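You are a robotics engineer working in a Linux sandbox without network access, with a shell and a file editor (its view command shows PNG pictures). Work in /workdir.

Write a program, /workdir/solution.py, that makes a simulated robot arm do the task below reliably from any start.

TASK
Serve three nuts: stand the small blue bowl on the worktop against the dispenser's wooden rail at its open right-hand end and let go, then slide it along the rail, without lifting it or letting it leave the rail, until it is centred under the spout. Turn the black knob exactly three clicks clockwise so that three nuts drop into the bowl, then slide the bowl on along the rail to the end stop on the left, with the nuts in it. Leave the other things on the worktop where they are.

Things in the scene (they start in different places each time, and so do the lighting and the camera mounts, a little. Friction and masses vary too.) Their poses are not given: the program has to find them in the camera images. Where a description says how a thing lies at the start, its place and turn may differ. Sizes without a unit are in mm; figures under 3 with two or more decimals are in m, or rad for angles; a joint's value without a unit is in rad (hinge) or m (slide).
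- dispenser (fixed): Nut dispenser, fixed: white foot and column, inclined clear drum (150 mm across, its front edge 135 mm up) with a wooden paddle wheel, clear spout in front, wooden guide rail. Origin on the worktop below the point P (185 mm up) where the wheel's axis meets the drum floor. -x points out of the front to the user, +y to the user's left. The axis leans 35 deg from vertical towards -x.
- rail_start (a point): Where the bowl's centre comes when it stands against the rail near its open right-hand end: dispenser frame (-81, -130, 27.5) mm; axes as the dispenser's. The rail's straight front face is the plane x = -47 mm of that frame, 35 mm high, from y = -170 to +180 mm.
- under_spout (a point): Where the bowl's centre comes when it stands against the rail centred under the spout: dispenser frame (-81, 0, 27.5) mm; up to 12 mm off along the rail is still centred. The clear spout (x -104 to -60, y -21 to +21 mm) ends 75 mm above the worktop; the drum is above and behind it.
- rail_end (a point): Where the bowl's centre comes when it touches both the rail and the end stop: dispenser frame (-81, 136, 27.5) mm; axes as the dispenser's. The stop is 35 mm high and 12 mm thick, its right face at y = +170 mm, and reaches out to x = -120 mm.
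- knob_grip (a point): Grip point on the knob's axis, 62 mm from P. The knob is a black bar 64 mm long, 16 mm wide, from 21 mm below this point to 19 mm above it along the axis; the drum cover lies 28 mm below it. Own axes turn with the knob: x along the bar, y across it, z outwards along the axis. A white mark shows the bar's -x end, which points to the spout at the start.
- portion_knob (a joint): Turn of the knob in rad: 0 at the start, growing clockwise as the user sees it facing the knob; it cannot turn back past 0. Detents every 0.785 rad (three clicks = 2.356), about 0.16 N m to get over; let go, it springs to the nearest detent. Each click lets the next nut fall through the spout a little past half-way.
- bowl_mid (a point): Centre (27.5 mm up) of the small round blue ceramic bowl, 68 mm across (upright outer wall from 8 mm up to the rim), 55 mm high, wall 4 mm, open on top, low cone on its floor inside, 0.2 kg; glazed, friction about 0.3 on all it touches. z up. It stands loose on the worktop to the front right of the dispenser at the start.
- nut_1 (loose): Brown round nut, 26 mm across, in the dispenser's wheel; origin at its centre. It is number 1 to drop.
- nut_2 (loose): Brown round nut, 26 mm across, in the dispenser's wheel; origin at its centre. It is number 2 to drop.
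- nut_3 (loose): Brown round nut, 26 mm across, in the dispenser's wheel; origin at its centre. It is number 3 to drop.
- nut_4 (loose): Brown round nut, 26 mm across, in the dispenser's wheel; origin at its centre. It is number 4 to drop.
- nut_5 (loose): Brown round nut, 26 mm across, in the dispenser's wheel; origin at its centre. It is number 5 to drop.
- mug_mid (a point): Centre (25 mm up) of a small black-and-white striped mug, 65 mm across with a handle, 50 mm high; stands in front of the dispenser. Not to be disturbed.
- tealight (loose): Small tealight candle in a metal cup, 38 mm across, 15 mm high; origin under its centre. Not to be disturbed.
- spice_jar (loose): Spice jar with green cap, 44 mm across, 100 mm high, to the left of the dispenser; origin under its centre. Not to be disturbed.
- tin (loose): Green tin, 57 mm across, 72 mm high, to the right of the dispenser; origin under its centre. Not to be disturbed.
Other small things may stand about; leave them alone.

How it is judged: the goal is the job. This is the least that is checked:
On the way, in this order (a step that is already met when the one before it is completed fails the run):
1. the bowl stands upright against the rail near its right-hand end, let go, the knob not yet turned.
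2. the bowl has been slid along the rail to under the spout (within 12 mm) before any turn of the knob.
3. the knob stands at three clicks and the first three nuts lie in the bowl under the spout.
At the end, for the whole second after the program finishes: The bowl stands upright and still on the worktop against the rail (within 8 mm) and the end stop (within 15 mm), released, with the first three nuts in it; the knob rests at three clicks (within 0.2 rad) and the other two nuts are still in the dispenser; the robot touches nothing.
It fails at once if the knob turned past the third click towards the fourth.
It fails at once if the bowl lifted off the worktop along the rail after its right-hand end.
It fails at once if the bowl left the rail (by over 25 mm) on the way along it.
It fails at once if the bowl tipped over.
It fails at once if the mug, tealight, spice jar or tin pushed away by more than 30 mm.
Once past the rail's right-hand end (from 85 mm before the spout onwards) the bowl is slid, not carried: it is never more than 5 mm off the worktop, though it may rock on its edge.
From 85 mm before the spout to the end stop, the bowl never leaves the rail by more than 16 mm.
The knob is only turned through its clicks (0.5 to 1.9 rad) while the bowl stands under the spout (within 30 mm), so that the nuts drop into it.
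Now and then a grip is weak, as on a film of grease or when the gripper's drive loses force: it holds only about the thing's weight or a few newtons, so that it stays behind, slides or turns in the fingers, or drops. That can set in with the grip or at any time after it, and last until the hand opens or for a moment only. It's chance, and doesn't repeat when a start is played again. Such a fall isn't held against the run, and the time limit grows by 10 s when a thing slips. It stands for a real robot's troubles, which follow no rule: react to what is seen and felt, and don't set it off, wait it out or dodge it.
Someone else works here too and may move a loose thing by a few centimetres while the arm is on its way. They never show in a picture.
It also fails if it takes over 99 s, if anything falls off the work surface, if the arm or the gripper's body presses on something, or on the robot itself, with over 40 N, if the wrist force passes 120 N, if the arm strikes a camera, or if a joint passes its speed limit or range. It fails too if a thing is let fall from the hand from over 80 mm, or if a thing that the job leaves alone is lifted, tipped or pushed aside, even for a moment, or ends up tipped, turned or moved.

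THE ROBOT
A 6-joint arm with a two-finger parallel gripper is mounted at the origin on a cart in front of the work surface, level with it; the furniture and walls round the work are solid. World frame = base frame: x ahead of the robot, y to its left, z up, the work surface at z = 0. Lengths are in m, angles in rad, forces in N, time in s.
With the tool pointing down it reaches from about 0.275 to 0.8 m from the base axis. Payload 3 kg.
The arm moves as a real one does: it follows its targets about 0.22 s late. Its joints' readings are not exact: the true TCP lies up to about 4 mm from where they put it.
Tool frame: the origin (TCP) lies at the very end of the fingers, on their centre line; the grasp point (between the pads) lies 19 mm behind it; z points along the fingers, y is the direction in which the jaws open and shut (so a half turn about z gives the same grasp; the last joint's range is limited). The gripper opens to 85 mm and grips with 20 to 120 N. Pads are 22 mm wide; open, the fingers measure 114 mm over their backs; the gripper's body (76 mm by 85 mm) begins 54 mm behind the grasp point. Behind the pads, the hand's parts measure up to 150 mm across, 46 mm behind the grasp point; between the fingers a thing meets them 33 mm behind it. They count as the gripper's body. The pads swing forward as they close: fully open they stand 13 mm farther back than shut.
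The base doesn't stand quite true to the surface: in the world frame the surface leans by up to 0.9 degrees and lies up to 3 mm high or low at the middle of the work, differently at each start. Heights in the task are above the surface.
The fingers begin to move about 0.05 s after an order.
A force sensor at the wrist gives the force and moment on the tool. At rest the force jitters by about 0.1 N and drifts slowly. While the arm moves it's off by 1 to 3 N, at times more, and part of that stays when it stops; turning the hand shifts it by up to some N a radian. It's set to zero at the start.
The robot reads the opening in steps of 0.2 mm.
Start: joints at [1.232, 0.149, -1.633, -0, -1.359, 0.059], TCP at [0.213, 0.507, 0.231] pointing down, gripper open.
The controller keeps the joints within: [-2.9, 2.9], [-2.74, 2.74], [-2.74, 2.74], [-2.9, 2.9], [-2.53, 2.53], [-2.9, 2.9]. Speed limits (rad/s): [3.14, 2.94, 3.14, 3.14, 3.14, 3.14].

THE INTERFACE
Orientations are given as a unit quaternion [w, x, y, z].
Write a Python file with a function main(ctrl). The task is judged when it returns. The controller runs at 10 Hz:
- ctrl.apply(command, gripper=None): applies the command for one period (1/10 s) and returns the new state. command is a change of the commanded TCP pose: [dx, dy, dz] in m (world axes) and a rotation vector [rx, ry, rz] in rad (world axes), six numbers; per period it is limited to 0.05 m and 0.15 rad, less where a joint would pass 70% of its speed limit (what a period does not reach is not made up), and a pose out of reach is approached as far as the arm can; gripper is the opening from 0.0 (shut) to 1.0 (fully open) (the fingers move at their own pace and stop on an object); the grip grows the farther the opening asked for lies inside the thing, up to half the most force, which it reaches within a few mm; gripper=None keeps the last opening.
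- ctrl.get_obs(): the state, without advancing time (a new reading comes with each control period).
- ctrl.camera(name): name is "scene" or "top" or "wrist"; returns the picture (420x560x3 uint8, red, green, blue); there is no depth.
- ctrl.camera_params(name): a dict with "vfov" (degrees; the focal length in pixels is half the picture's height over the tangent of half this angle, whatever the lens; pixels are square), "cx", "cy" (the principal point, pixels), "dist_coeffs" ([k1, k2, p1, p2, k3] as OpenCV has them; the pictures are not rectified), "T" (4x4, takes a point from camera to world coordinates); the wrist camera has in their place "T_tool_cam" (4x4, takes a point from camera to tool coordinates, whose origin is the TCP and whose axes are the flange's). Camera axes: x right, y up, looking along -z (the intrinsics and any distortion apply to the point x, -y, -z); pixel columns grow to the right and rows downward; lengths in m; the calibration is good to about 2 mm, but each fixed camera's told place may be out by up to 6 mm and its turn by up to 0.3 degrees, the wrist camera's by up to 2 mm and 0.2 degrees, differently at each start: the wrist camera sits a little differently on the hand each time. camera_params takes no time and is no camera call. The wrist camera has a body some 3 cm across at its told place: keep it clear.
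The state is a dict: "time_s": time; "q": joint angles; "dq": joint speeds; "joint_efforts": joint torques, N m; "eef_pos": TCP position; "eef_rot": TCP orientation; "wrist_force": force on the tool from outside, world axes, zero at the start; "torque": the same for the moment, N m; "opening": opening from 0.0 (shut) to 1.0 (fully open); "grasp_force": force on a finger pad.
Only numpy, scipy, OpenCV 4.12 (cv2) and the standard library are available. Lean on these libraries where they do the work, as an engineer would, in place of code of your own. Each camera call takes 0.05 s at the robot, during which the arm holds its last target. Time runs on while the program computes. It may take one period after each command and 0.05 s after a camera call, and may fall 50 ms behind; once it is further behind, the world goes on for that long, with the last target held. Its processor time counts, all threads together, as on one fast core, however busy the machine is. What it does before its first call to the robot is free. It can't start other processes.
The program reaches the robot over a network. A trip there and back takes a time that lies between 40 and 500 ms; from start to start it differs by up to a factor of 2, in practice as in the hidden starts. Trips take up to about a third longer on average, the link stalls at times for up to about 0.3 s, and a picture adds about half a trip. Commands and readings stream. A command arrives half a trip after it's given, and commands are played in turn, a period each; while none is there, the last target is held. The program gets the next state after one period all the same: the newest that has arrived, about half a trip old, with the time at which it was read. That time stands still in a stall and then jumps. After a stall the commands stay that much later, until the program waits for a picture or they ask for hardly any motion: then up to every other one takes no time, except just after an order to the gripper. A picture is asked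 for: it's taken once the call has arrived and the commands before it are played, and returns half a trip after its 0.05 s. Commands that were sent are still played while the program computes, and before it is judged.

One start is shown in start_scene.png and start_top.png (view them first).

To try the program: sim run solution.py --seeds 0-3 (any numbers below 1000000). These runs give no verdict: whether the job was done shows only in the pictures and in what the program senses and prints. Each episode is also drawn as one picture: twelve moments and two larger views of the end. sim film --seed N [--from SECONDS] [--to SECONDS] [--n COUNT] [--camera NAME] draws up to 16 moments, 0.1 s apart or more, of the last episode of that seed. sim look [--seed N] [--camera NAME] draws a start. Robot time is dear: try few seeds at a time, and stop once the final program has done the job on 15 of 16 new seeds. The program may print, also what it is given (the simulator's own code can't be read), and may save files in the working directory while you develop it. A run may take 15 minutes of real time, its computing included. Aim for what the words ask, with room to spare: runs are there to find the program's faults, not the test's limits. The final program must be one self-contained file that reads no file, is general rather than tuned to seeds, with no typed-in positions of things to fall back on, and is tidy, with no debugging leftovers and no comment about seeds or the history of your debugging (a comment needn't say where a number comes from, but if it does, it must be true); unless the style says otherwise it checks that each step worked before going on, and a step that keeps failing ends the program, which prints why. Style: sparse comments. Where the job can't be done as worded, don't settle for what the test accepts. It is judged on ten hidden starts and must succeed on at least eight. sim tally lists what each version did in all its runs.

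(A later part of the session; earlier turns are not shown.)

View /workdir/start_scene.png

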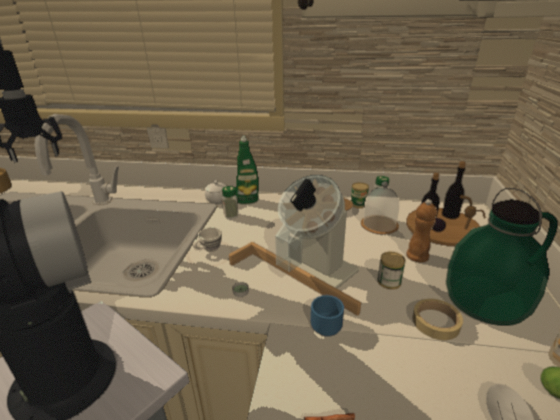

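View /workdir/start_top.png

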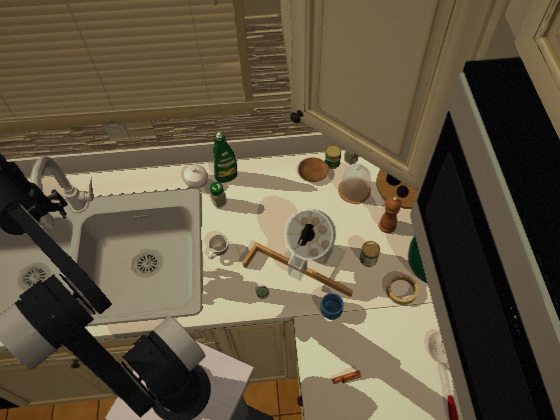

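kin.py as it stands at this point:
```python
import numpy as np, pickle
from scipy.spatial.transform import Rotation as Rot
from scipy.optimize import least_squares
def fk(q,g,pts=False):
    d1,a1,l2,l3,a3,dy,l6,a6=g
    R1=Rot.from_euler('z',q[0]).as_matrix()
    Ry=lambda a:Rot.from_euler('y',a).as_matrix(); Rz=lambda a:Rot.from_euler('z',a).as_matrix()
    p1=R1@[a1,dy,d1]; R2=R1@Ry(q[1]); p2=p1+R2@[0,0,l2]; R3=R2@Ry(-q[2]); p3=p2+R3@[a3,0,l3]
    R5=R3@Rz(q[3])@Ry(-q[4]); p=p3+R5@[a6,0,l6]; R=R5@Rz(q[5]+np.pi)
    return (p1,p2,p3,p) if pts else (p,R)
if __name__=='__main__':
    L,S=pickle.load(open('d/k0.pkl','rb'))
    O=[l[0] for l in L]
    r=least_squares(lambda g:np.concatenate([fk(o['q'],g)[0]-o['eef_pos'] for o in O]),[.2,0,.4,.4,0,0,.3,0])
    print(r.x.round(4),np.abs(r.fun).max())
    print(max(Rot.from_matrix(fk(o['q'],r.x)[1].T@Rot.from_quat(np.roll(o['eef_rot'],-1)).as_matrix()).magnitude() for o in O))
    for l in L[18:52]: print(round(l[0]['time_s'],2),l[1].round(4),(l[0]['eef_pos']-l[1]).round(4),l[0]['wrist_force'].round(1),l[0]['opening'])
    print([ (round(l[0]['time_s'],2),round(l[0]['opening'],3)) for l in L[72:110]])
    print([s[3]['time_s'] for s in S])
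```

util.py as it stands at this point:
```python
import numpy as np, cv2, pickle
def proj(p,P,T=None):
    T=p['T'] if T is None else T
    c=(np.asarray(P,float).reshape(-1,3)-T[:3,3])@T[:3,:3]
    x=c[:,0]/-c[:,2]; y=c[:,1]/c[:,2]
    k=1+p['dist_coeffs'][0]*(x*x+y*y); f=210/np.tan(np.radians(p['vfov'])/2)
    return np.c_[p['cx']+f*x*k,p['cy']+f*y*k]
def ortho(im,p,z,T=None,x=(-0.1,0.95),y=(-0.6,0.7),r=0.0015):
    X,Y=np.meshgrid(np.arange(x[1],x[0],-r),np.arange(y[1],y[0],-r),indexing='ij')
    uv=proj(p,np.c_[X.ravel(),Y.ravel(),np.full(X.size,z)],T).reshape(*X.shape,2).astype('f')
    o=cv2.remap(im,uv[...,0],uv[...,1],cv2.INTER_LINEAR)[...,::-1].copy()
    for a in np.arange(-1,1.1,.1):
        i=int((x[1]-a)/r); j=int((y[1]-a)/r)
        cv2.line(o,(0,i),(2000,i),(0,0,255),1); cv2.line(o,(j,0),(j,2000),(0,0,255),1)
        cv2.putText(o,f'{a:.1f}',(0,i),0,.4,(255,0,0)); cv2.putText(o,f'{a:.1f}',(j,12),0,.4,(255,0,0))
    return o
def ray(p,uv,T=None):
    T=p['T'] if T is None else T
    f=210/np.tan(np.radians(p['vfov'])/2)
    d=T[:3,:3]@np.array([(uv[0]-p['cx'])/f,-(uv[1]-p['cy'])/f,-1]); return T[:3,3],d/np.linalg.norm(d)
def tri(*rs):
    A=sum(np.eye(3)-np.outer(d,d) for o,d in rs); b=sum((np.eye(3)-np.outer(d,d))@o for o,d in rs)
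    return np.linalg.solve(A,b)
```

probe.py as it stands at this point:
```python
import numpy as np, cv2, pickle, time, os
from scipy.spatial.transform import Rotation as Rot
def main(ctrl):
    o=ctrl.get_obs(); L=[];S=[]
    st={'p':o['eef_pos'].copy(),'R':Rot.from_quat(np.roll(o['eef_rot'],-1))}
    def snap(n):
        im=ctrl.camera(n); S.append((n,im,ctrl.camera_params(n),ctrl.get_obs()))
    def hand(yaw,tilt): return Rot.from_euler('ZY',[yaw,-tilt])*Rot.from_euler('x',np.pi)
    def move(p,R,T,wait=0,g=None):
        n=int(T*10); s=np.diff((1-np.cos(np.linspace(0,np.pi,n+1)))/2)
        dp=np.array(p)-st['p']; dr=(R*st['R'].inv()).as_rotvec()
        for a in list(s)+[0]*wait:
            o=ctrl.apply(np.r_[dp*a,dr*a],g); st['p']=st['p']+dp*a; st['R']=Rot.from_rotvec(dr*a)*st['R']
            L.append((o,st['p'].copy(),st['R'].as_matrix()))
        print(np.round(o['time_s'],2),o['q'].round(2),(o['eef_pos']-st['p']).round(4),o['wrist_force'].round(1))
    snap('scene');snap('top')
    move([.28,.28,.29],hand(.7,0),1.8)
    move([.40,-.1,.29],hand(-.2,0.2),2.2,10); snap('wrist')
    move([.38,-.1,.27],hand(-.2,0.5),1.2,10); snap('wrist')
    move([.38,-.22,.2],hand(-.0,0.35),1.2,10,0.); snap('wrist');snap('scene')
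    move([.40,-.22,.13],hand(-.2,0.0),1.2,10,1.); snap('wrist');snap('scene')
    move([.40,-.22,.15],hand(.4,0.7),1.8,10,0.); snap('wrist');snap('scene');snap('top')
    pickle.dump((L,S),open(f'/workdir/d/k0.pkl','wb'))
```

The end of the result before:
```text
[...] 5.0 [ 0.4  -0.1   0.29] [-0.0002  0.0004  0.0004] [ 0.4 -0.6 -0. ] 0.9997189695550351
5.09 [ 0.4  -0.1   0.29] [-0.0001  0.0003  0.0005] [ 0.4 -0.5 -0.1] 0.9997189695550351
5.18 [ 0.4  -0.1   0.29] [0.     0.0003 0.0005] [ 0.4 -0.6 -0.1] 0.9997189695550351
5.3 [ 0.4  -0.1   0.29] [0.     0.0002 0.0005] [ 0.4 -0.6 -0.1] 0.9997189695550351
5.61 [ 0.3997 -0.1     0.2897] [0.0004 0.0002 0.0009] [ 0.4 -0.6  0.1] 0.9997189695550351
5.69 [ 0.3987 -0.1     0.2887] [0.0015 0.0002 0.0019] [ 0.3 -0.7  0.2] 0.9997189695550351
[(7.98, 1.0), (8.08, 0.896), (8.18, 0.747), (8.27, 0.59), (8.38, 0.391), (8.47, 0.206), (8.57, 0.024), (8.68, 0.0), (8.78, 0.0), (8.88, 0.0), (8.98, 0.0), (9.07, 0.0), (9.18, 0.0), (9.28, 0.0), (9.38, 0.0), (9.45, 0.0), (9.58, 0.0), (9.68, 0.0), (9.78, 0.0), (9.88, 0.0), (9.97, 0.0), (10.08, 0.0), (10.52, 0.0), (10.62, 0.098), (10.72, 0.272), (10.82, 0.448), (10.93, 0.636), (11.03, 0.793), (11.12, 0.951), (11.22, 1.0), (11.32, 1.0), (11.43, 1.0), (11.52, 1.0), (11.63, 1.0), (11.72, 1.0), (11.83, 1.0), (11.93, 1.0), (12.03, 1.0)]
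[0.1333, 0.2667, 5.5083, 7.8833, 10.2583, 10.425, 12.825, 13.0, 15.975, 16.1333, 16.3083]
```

```bash
cd /workdir; cat > kin.py <<'E'
import numpy as np, pickle
from scipy.spatial.transform import Rotation as Rot
from scipy.optimize import least_squares
def Ry(a): c,s=np.cos(a),np.sin(a); return np.array([[c,0,s],[0,1,0],[-s,0,c]])
def Rz(a): c,s=np.cos(a),np.sin(a); return np.array([[c,-s,0],[s,c,0],[0,0,1]])
def fk(q,g,pts=False):
    d1,a1,l2,l3,a3,dy,l6,a6,y4=g
    R1=Rz(q[0])
    p1=R1@[a1,dy,d1]; R2=R1@Ry(q[1]); p2=p1+R2@[0,0,l2]; R3=R2@Ry(-q[2]); p3=p2+R3@[a3,0,l3]
    R5=R3@Rz(q[3])@Ry(-q[4]); p=p3+R5@[a6,y4,l6]; R=R5@Rz(q[5]+np.pi)
    return (p1,p2,p3,p) if pts else (p,R)
if __name__=='__main__':
    L,S=pickle.load(open('d/k0.pkl','rb'))
    O=[l[0] for l in L]
    r=least_squares(lambda g:np.concatenate([fk(o['q'],g)[0]-o['eef_pos'] for o in O]),[.2,0,.4,.4,0,0,.3,0,0])
    print(list(r.x.round(4)),np.abs(r.fun).max())
E
python3 kin.py
```

```text
[np.float64(0.283), np.float64(0.0), np.float64(0.3768), np.float64(0.5043), np.float64(0.0), np.float64(0.0181), np.float64(0.3186), np.float64(0.0), np.float64(-0.0504)] 3.681771554298052e-11
```

```bash
cd /workdir; mkdir -p looks; for s in $(seq 1 40); do for c in scene top; do f=$(sim look --seed $s --camera $c | awk '{print $2}'); cp $f looks/${c}_$s.png; done; done; sim tally
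cat > mklooks.py <<'E'
from util import *
D=pickle.load(open('d/p0.pkl','rb'))
sift=cv2.SIFT_create(contrastThreshold=0.02)
out={}
for s in range(1,41):
    out[s]={}
    for c in ['scene','top']:
        im=cv2.imread(f'looks/{c}_{s}.png')[...,::-1].copy()
        g=lambda a:cv2.equalizeHist(cv2.cvtColor(a,cv2.COLOR_RGB2GRAY))
        m=np.zeros((420,560),np.uint8); m[130:]=255
        k0,d0=sift.detectAndCompute(g(D[c]),m);k1,d1=sift.detectAndCompute(g(im),None)
        M=[a for a,b in cv2.BFMatcher().knnMatch(d1,d0,2) if a.distance<.8*b.distance]
        H,inl=cv2.findHomography(np.float32([k1[a.queryIdx].pt for a in M]),np.float32([k0[a.trainIdx].pt for a in M]),cv2.RANSAC,2)
        out[s][c]=cv2.warpPerspective(im,H,(560,420),flags=cv2.INTER_CUBIC); out[s][c+'_p']=D[c+'_p']
pickle.dump(out,open('d/looks.pkl','wb'))
I=[ortho(out[s]['top'],D['top_p'],0.03,x=(.2,.8),y=(-.45,.3),r=.003) for s in range(1,41)]
cv2.imwrite('z.png',np.vstack([np.hstack(I[i:i+8]) for i in range(0,40,8)]))
E
python3 mklooks.py
```

View /workdir/z.png

```text
version 1, probe.py: 1 runs, on seeds 0; peak wrist force 0 N, highest fall 0 mm, largest shift of a thing to be left alone 0 mm
version 2, probe.py: 1 runs, on seeds 0; peak wrist force 1 N, highest fall 0 mm, largest shift of a thing to be left alone 0 mm
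The program as it stands hasn't run.
```

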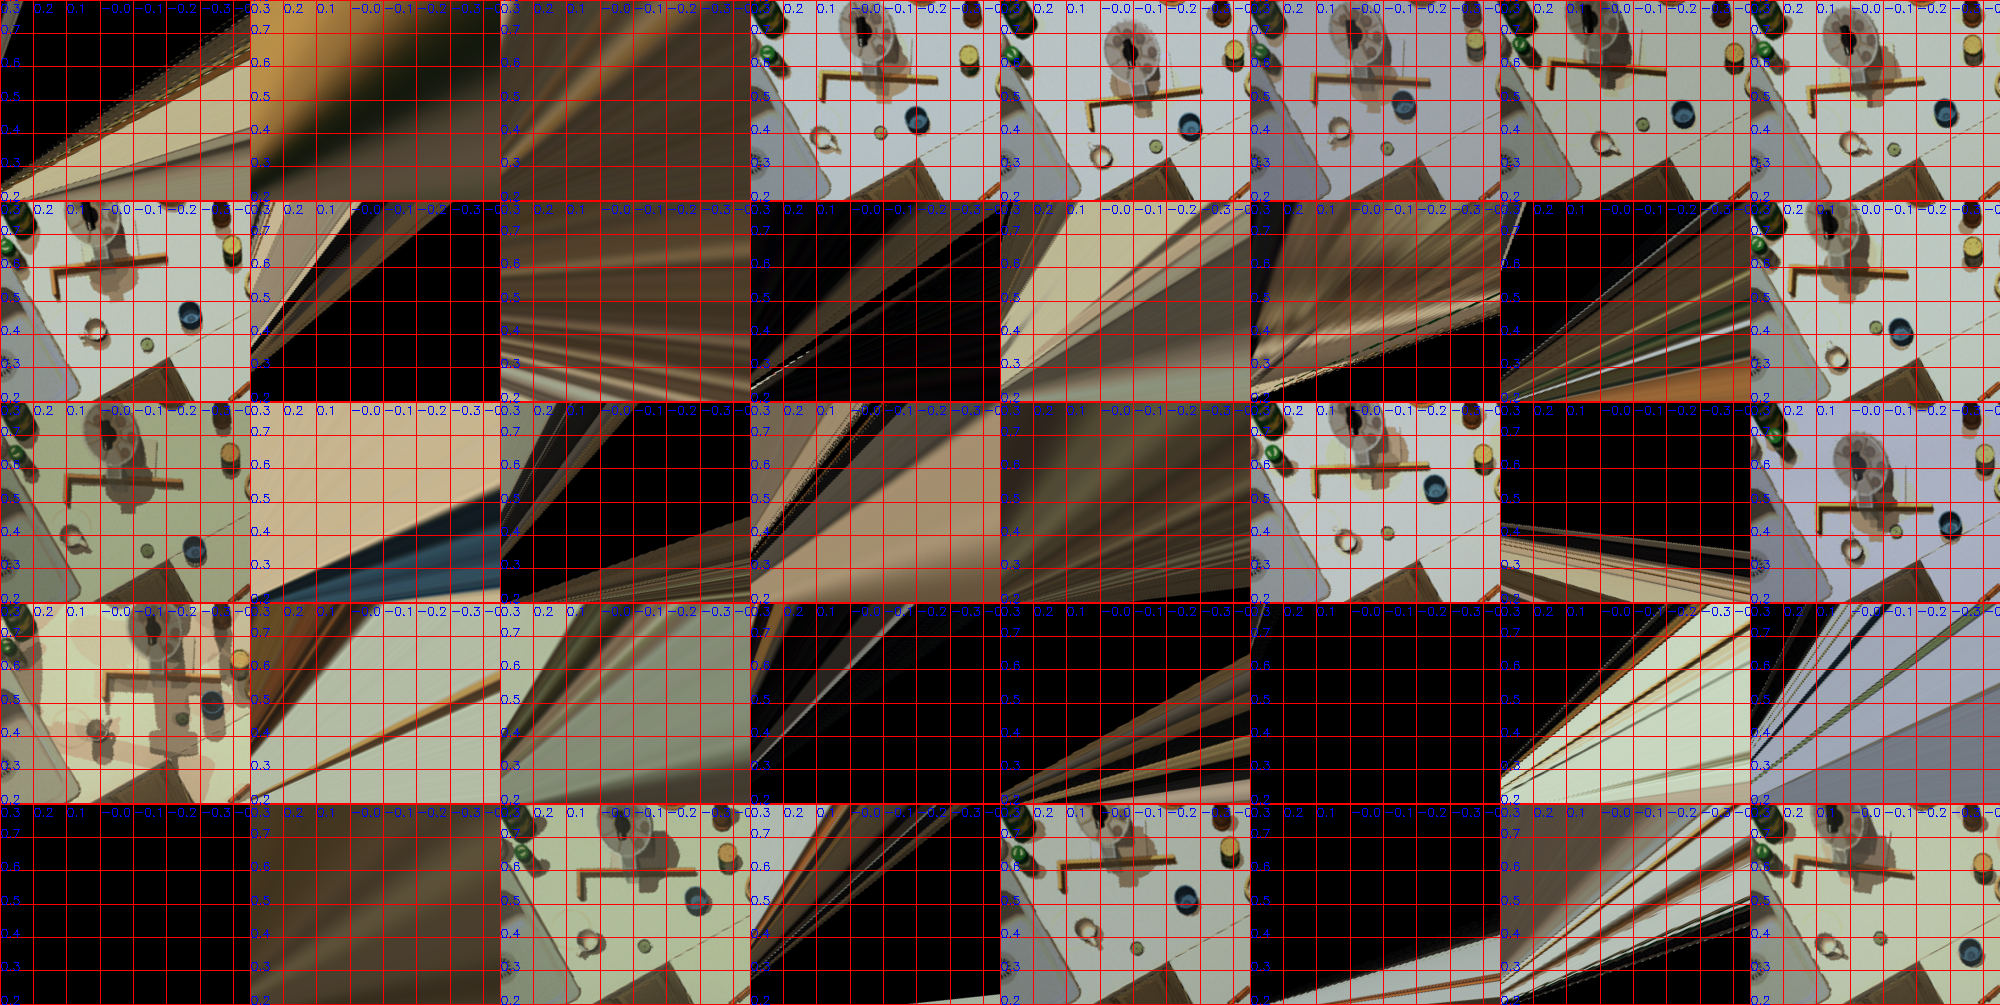

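```bash
cd /workdir; python3 - <<'E'
s=open('mklooks.py').read()
s=s.replace("H,inl=cv2.findHomography","M=[a for a in M if np.hypot(*np.subtract(k1[a.queryIdx].pt,k0[a.trainIdx].pt))<50]\n        H,inl=cv2.estimateAffine2D").replace("cv2.RANSAC,2)","method=cv2.RANSAC,ransacReprojThreshold=2.5); H=np.vstack([H,[0,0,1]]); print(s,c,inl.sum(),end='; ')")
open('mklooks.py','w').write(s)
E
python3 mklooks.py
```

View /workdir/z.png

```text
1 scene 187; 1 top 82; 2 scene 215; 2 top 107; 3 scene 199; 3 top 90; 4 scene 126; 4 top 81; 5 scene 126; 5 top 66; 6 scene 118; 6 top 102; 7 scene 155; 7 top 117; 8 scene 122; 8 top 101; 9 scene 172; 9 top 87; 10 scene 74; 10 top 75; 11 scene 65; 11 top 74; 12 scene 171; 12 top 64; 13 scene 235; 13 top 90; 14 scene 82; 14 top 40; 15 scene 101; 15 top 58; 16 scene 191; 16 top 92; 17 scene 215; 17 top 115; 18 scene 175; 18 top 71; 19 scene 84; 19 top 60; 20 scene 31; 20 top 17; 21 scene 125; 21 top 51; 22 scene 109; 22 top 72; 23 scene 130; 23 top 66; 24 scene 190; 24 top 72; 25 scene 137; 25 top 94; 26 scene 100; 26 top 89; 27 scene 143; 27 top 60; 28 scene 158; 28 top 66; 29 scene 98; 29 top 87; 30 scene 41; 30 top 28; 31 scene 187; 31 top 61; 32 scene 112; 32 top 70; 33 scene 58; 33 top 37; 34 scene 192; 34 top 93; 35 scene 163; 35 top 134; 36 scene 249; 36 top 83; 37 scene 166; 37 top 113; 38 scene 171; 38 top 69; 39 scene 101; 39 top 69; 40 scene 205; 40 top 123;
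```

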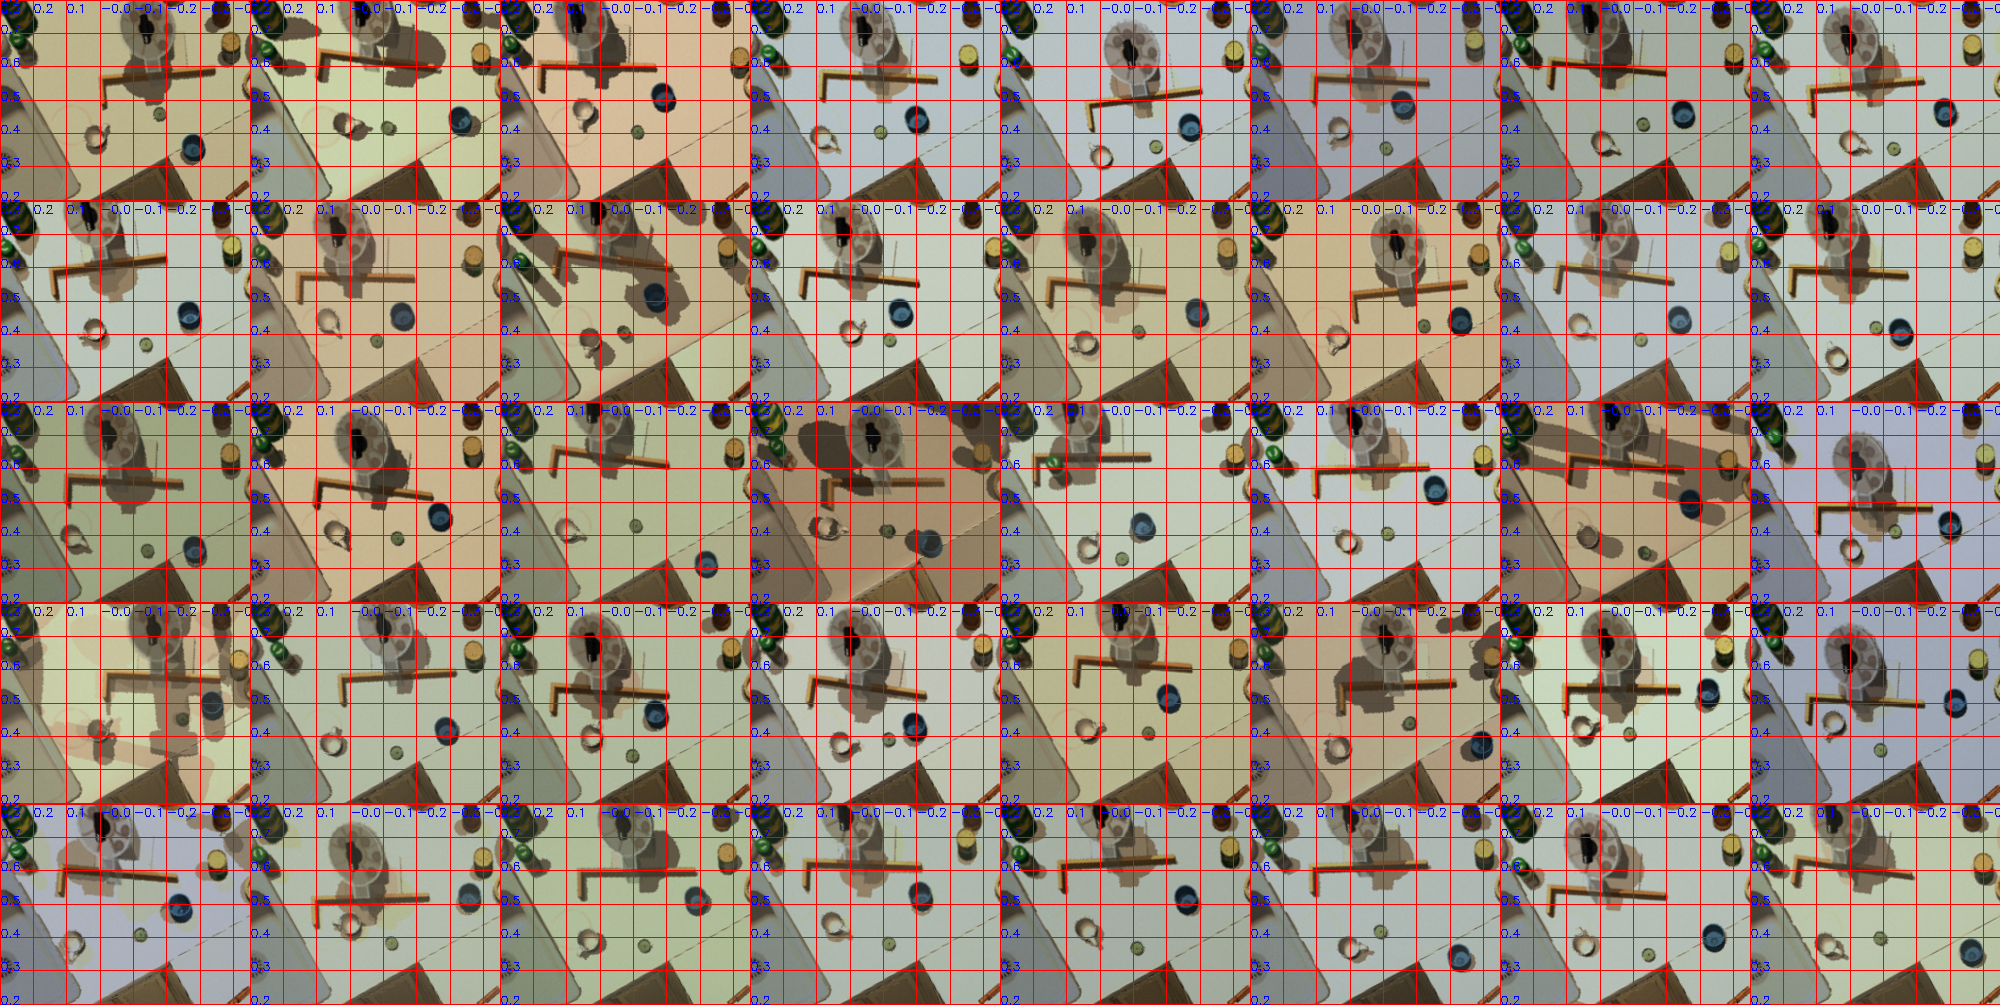

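```bash
cd /workdir; python3 -c "
import cv2,numpy as np
I=[np.vstack([cv2.resize(cv2.imread(f'looks/{c}_{s}.png')[y:y+190,170:400],None,fx=1.75,fy=1.75,interpolation=cv2.INTER_CUBIC) for c,y in (('scene',150),('top',145))]) for s in (21,24,32,34,27,31,14,18,20,6)]
cv2.imwrite('z.png',np.vstack([np.hstack(I[:5]),np.hstack(I[5:])]))"
```

View /workdir/z.png

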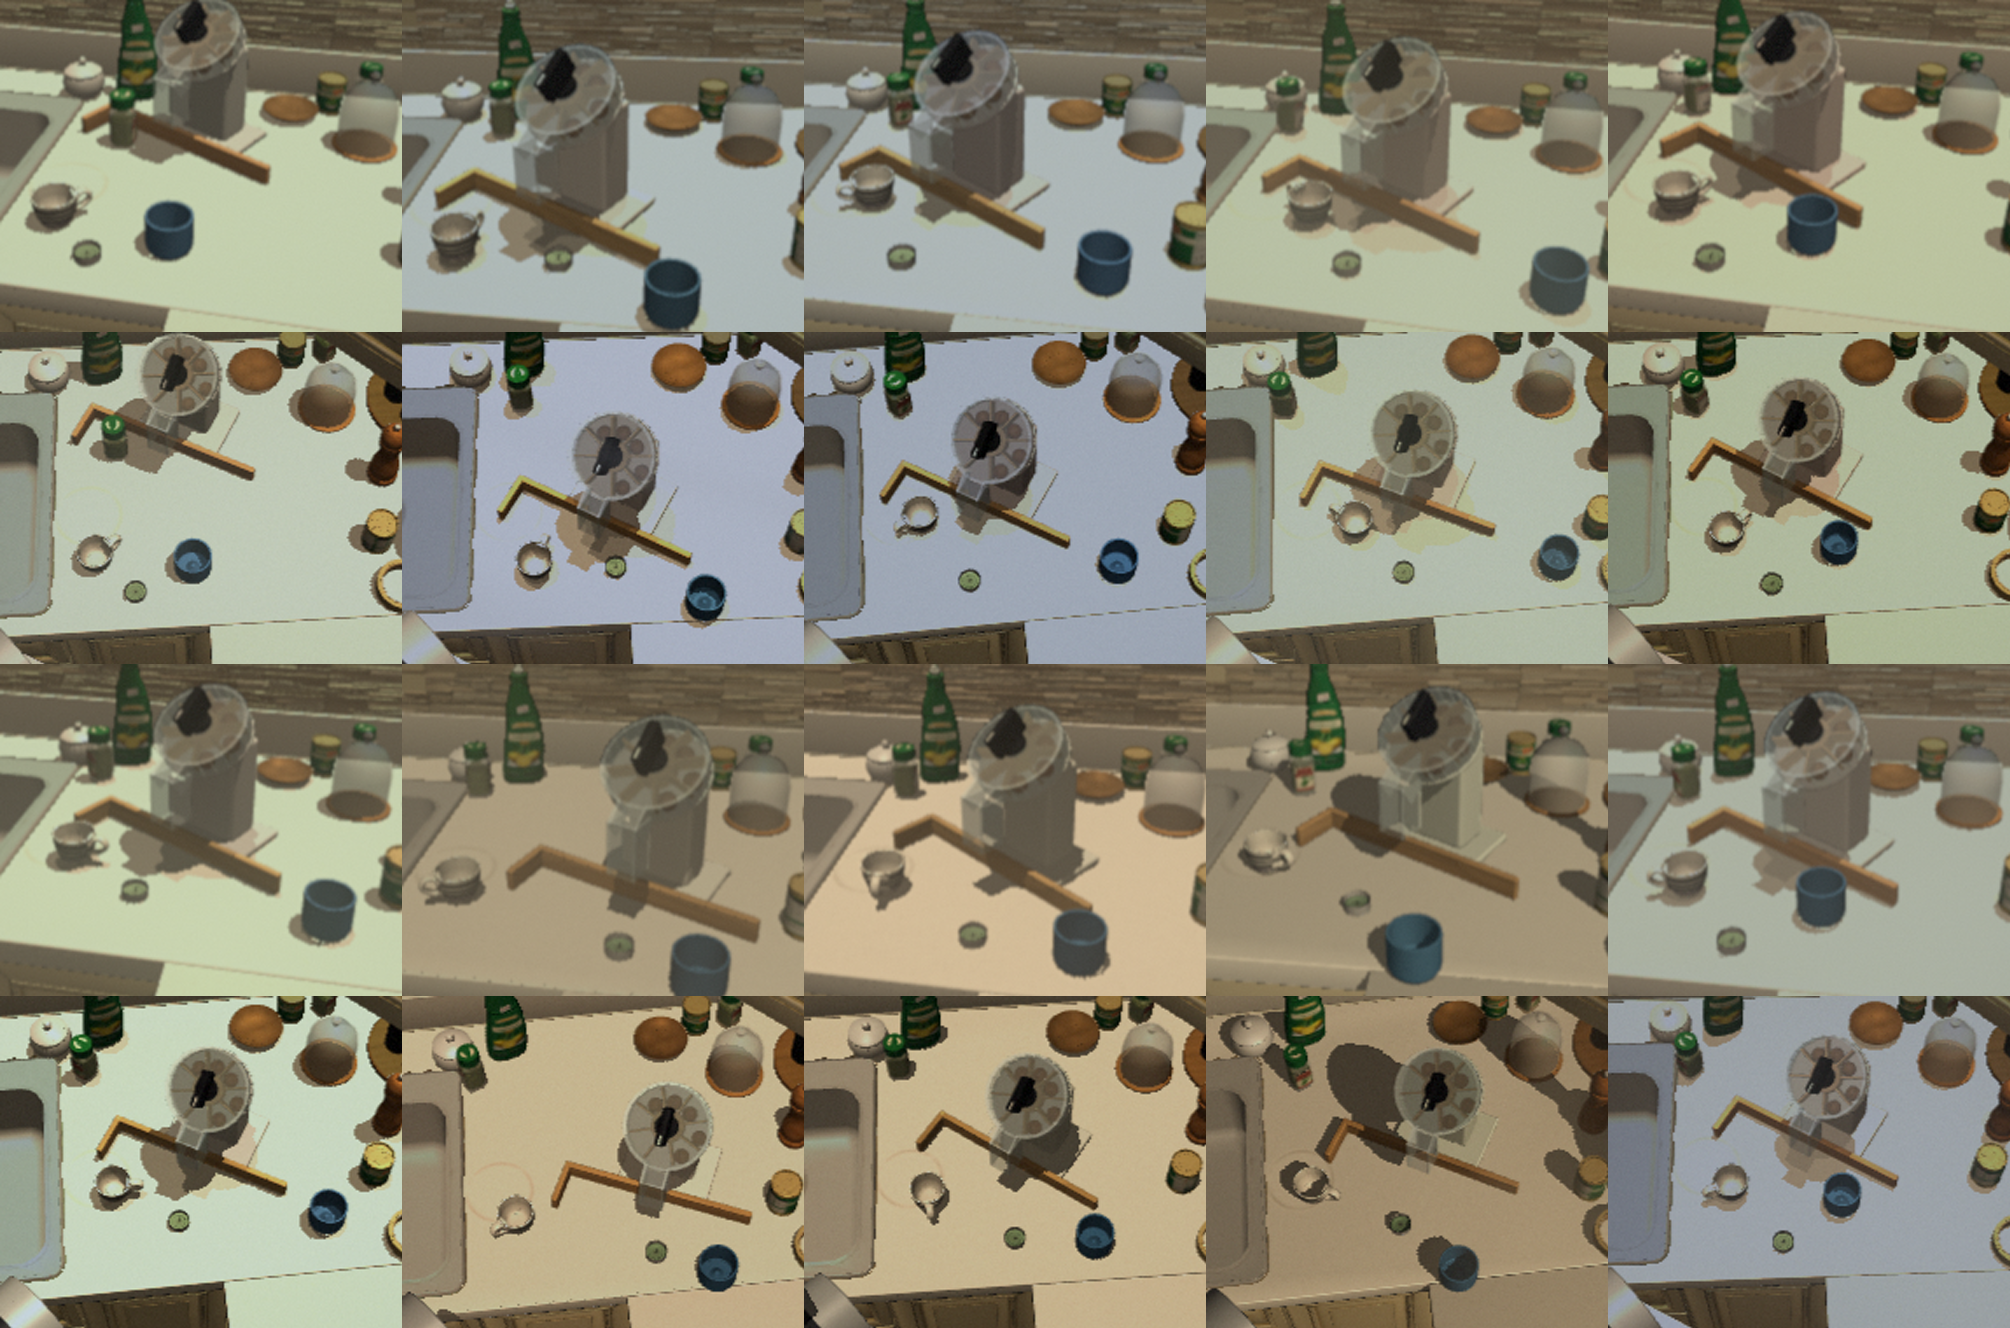

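```bash
cd /workdir; cat > reach.py <<'E'
from kin import *
G=[0.283,0,0.3768,0.5043,0,0.0181,0.3186,0,-0.0504]
def Rx(a): c,s=np.cos(a),np.sin(a); return np.array([[1,0,0],[0,c,-s],[0,s,c]])
DOWN=np.diag([1.,-1,-1])
def jac(q):
    p,R=fk(q,G); J=np.zeros((6,6))
    for i in range(6):
        d=q.copy(); d[i]+=1e-5; p2,R2=fk(d,G); W=R2@R.T
        J[:,i]=np.r_[p2-p,W[2,1],W[0,2],W[1,0]]/1e-5
    return p,R,J
def ik(q,P,Rt,it=4):
    for _ in range(it):
        p,R,J=jac(q); W=Rt@R.T
        e=np.r_[P-p,(W[2,1]-W[1,2])/2,(W[0,2]-W[2,0])/2,(W[1,0]-W[0,1])/2]
        q=q+J.T@np.linalg.solve(J@J.T+1e-6*np.eye(6),e)
    return q,J,np.abs(e).max()
def hand(a,b): return Ry(-np.radians(a))@Rx(np.radians(b))@DOWN
def test(x,y,yaw,a,b,y0=-.18,y1=.11):
    D=Rz(np.radians(yaw)); o=np.array([x,y,0]); q=np.array([-.3,0,-2.2,0,-1,0.])
    P=o+D@[-.104,y0,.042]
    for t in np.linspace(0,1,8): q,J,e=ik(q,P,D@hand(a*t,b*t))
    out=[]
    for yy in np.arange(y0,y1,.02):
        q,J,e=ik(q,o+D@[-.104,yy,.042],D@hand(a,b),3)
        w=fk(q,G,1)[2]
        out.append([np.abs(np.linalg.solve(J,np.r_[D[:,1],0,0,0])).max(),-q[2],np.hypot(*w[:2]),abs(q[3]),abs(q[5]),e])
    out=np.array(out); return out[:,0].max(),out[:,1].max(),out[:,2].min(),out[:,3].max(),out[:,4].max(),out[:,5].max()
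if __name__=='__main__':
  for a,b in [(42,0),(42,15),(42,25),(42,35),(35,25),(50,25)]:
    print('a,b',a,b)
    for x in (.53,.6,.68):
        print(x,' | '.join('%5.0f %.2f %.2f'%test(x,y,yaw,a,b)[:3] for y in (-.17,-.05,.07) for yaw in (-10,10)))
E
python3 reach.py
```

```text
a,b 42 0
0.53    83 3.20 0.13 |     4 2.60 0.27 |   218 2.87 0.17 |    33 2.77 0.21 |    27 2.90 0.16 |    60 2.85 0.18
0.6   100 4.75 0.12 |     3 2.42 0.33 |    77 2.76 0.20 |    16 2.52 0.30 |    56 2.78 0.19 |    90 3.26 0.12
0.68   540 2.33 0.28 |     2 2.23 0.40 |   547 15.16 0.09 |     8 2.30 0.38 |    31 2.67 0.23 |   715 11.67 0.21
a,b 42 15
0.53     4 2.56 0.28 |     3 2.42 0.33 |    66 2.66 0.25 |     4 2.59 0.27 |   202 2.96 0.15 |     5 2.63 0.26
0.6     3 2.38 0.35 |     3 2.27 0.39 |     5 2.44 0.32 |     3 2.41 0.34 |  1087 2.71 0.22 |     3 2.43 0.33
0.68     2 2.17 0.42 |     3 2.09 0.46 |     6 2.23 0.40 |     2 2.20 0.42 |  2164 2.80 0.02 |     3 2.22 0.41
a,b 42 25
0.53     3 2.47 0.31 |     3 2.28 0.38 |     4 2.59 0.27 |     3 2.47 0.31 |     8 2.65 0.25 |     4 2.56 0.28
0.6     3 2.31 0.37 |     3 2.14 0.44 |     3 2.40 0.34 |     2 2.31 0.38 |     5 2.46 0.32 |     3 2.38 0.35
0.68     2 2.12 0.45 |     3 1.97 0.50 |     2 2.20 0.42 |     2 2.11 0.45 |     3 2.25 0.40 |     2 2.16 0.43
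a,b 42 35
0.53     2 2.37 0.35 |     3 2.15 0.44 |     3 2.52 0.29 |     3 2.35 0.36 |     4 2.59 0.27 |     3 2.47 0.32
0.6     2 2.22 0.41 |     3 2.01 0.48 |     3 2.35 0.36 |     3 2.19 0.42 |     3 2.40 0.34 |     2 2.29 0.38
0.68     2 2.03 0.48 |     4 1.83 0.55 |     2 2.14 0.44 |     3 1.99 0.49 |     2 2.20 0.42 |     2 2.08 0.46
a,b 35 25
0.53     3 2.42 0.33 |     3 2.25 0.40 |     4 2.53 0.29 |     3 2.43 0.33 |    11 2.59 0.27 |     4 2.50 0.30
0.6     3 2.25 0.40 |     3 2.10 0.45 |     3 2.34 0.36 |     2 2.25 0.40 |     5 2.40 0.34 |     3 2.31 0.37
0.68     2 2.05 0.47 |     3 1.92 0.52 |     2 2.13 0.44 |     2 2.05 0.47 |     4 2.19 0.42 |     2 2.10 0.45
a,b 50 25
0.53     3 2.53 0.29 |     3 2.31 0.37 |     4 2.66 0.24 |     3 2.51 0.30 |     9 2.72 0.22 |     4 2.63 0.26
0.6     3 2.37 0.35 |     3 2.18 0.42 |     4 2.48 0.31 |     3 2.35 0.36 |     6 2.53 0.29 |     3 2.44 0.33
0.68     2 2.18 0.42 |     3 2.01 0.48 |     3 2.27 0.39 |     3 2.16 0.43 |     5 2.32 0.37 |     2 2.23 0.40
```

```bash
cd /workdir; python3 -c "
from util import *
L,S=pickle.load(open('d/k0.pkl','rb'))
out=[]
for k in (8,6):
  n,im,p,o=S[k]; T=p['T_tool_cam']
  g=(255*(im/255.)**.45).astype('u1')[270:420,100:560,::-1]
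  g=cv2.resize(g,None,fx=4,fy=4,interpolation=cv2.INTER_CUBIC)
  for P in [(11,0,0),(11,7,0),(11,-7,0),(11,0,-37.5),(19.5,7.8,-44),(19.5,-7.8,-44),(13.5,25,-50),(13.5,-25,-50),(11,42.5,-13),(11,-42.5,-13),(-11,-42.5,-13)]:
    u=(proj(p,np.array(P)/1e3,T)[0]-[100,270]+.5)*4
    cv2.circle(g,tuple(u.astype(int)),4,(0,0,255),-1); cv2.putText(g,str(P),tuple(u.astype(int)),0,.4,(0,255,255))
  out.append(g)
cv2.imwrite('z.png',np.vstack(out))"
```

View /workdir/z.png

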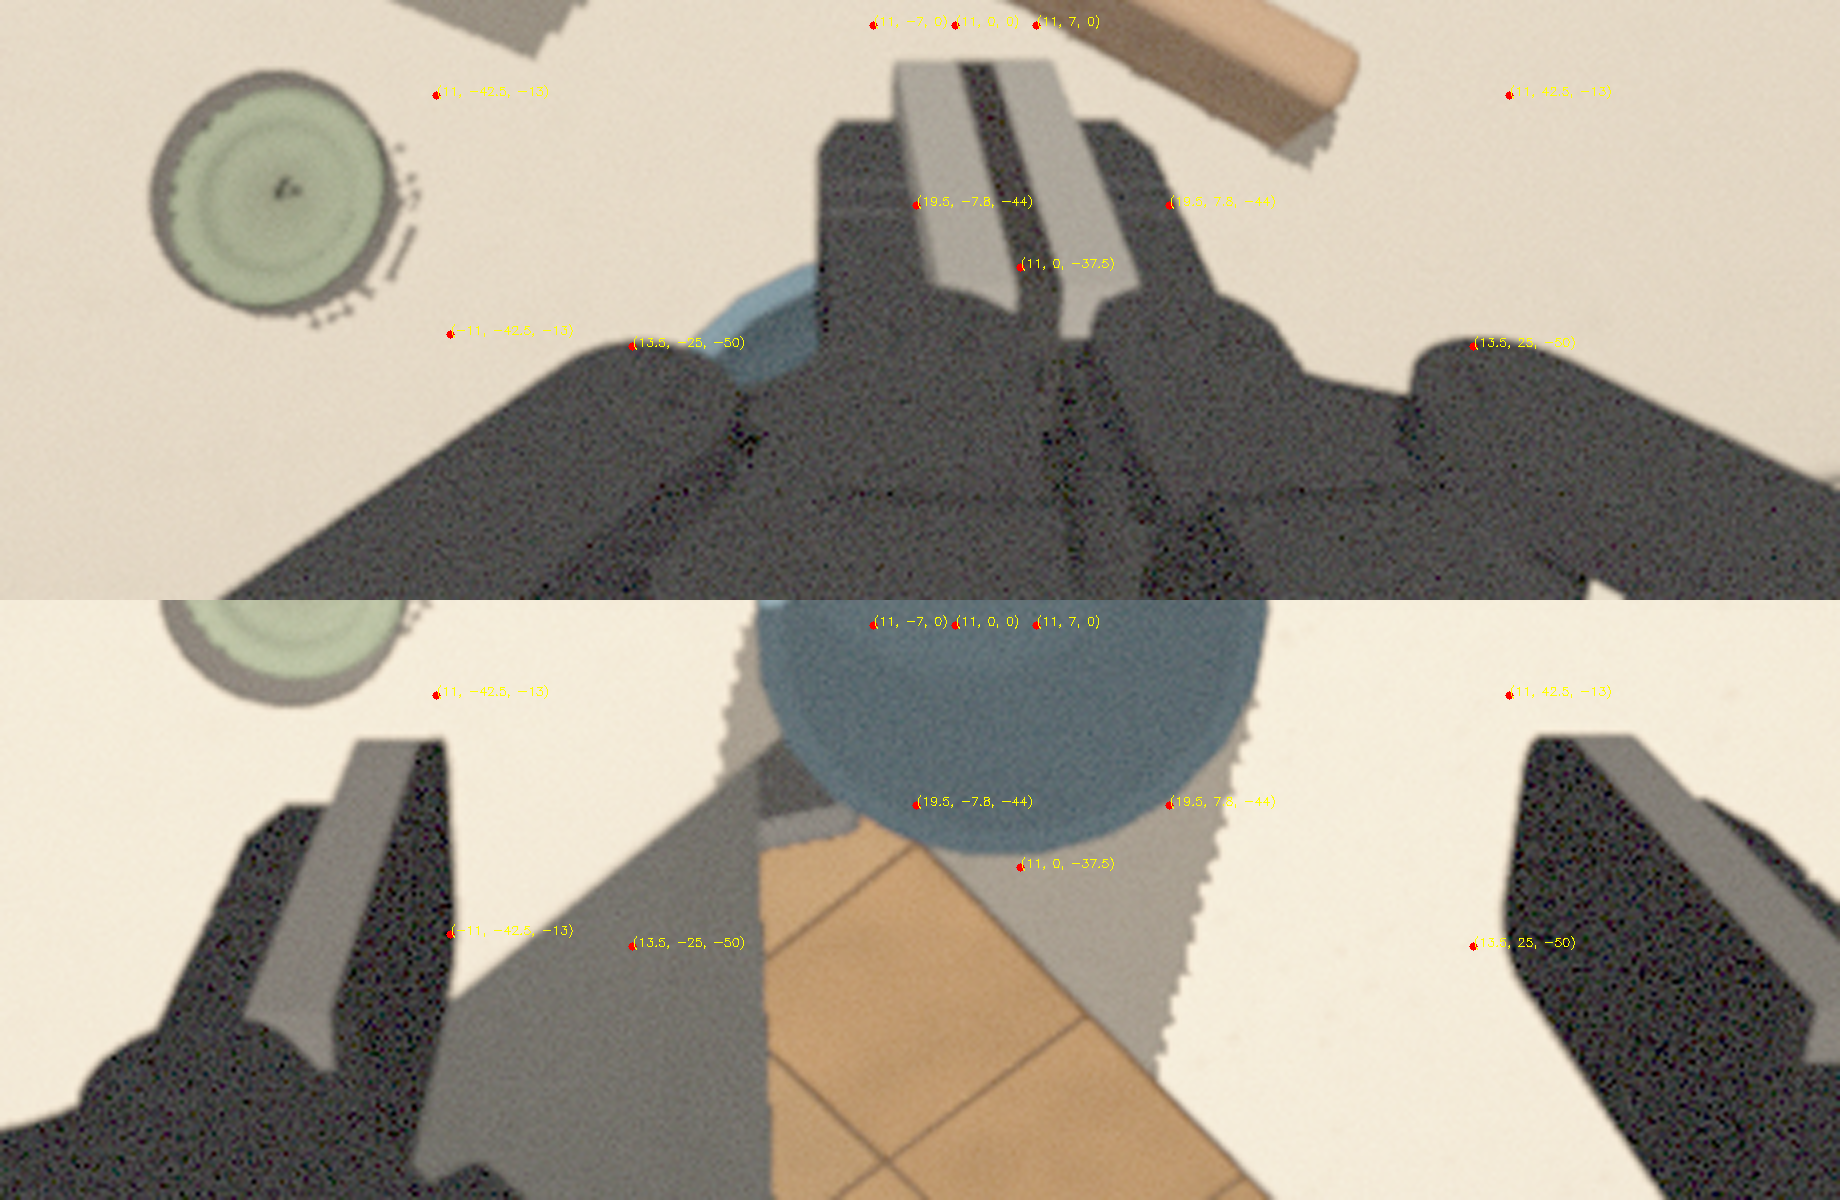

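```bash
cd /workdir; python3 - <<'E'
s=open('probe.py').read()
i=s.index("    snap('scene');snap('top')\n"); 
s=s[:i]+'''    snap('scene');snap('top')
    move([.28,.28,.29],hand(.7,0),1.5,0,0.)
    move([.38,-.05,.29],hand(-.2,0),1.5)
    move([.24,-.33,.24],hand(-.89,0),1.7,8); snap('scene');snap('wrist')
    move([.24,-.33,.24],hand(.68,0),1.9,8); snap('scene')
    pickle.dump((L,S),open(f'/workdir/d/k1.pkl','wb'))
'''
open('probe.py','w').write(s)
E
sim run probe.py --seeds 5-5; python3 -c "
from util import *
from scipy.spatial.transform import Rotation as Rot
L,S=pickle.load(open('d/k1.pkl','rb'))
out=[]
for k,ax in ((2,0),(4,1)):
  n,im,p,o=S[k]; R=Rot.from_quat(np.roll(o['eef_rot'],-1)).as_matrix()
  A,B=np.meshgrid(np.arange(-.11,.11,.00025),np.arange(-.22,.02,.00025))
  P=o['eef_pos']+A[...,None]*R[:,ax]+B[...,None]*R[:,2]
  uv=proj(p,P).reshape(*A.shape,2).astype('f')
  g=cv2.remap((255*(im/255.)**.55).astype('u1'),uv[...,0],uv[...,1],cv2.INTER_CUBIC)[...,::-1].copy()
  for i in range(0,1000,80): cv2.line(g,(i+40,0),(i+40,999),(0,0,255)); cv2.line(g,(0,i),(999,i),(0,0,255)); cv2.putText(g,str(220-i//4),(0,i),0,.5,(0,255,255)); cv2.putText(g,str(i//4-100),(i+40,15),0,.5,(0,255,255))
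  out.append(g)
cv2.imwrite('z.png',np.hstack(out))
n,im,p,o=S[3]; print(p)
g=im[270:330,300:400].astype(int).mean(2); print(np.argmax(g[:,30:60].mean(1)<g[:5,30:60].mean()*.7)+270, proj(p,[.011,0,0],p['T_tool_cam']))
"
```

View /workdir/z.png

```text
seed 5: ran (10.82 s)
  peaks (forces smoothed over 0.04 s; joint_speed as a share of its limit): {'wrist_N': 0.69, 'joint_speed': 0.39}
  printed:
    1.98 [ 0.93 -0.25 -1.91  0.   -1.48  0.17] [-0.008   0.0303 -0.0056] [ 0.1 -0.6  1.1]
    3.5 [ 0.08 -0.38 -2.    0.   -1.53  0.16] [-0.018   0.0454 -0.0004] [-0.5 -1.3 -0.6]
    6.0 [-0.86 -0.24 -1.99  0.   -1.39  0.03] [0.0002 0.0004 0.0006] [ 0.6 -0.5  0.1]
    9.12 [-0.86 -0.24 -1.99  0.   -1.39 -1.54] [ 0.0001 -0.0002  0.0006] [ 0.2 -0.   0.2]
seed 5 drawn, picture: /workdir/pics/film_3_5.png
1 run
{'vfov': 49.56472229708249, 'cx': 282.8748729114136, 'cy': 216.90779158089802, 'dist_coeffs': array([-0.01559826,  0.        ,  0.        ,  0.        ,  0.        ]), 'T_tool_cam': array([[ 8.89507496e-04,  9.52598822e-01,  3.04228029e-01,
         7.77995933e-02],
       [ 9.99999458e-01, -1.01179136e-03,  2.44304394e-04,
        -1.90191384e-02],
       [ 5.40539369e-04,  3.04227647e-01, -9.52599206e-01,
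        -1.42611462e-01],
       [ 0.00000000e+00,  0.00000000e+00,  0.00000000e+00,
         1.00000000e+00]])}
277 [[338.29291509 275.90448357]]
```

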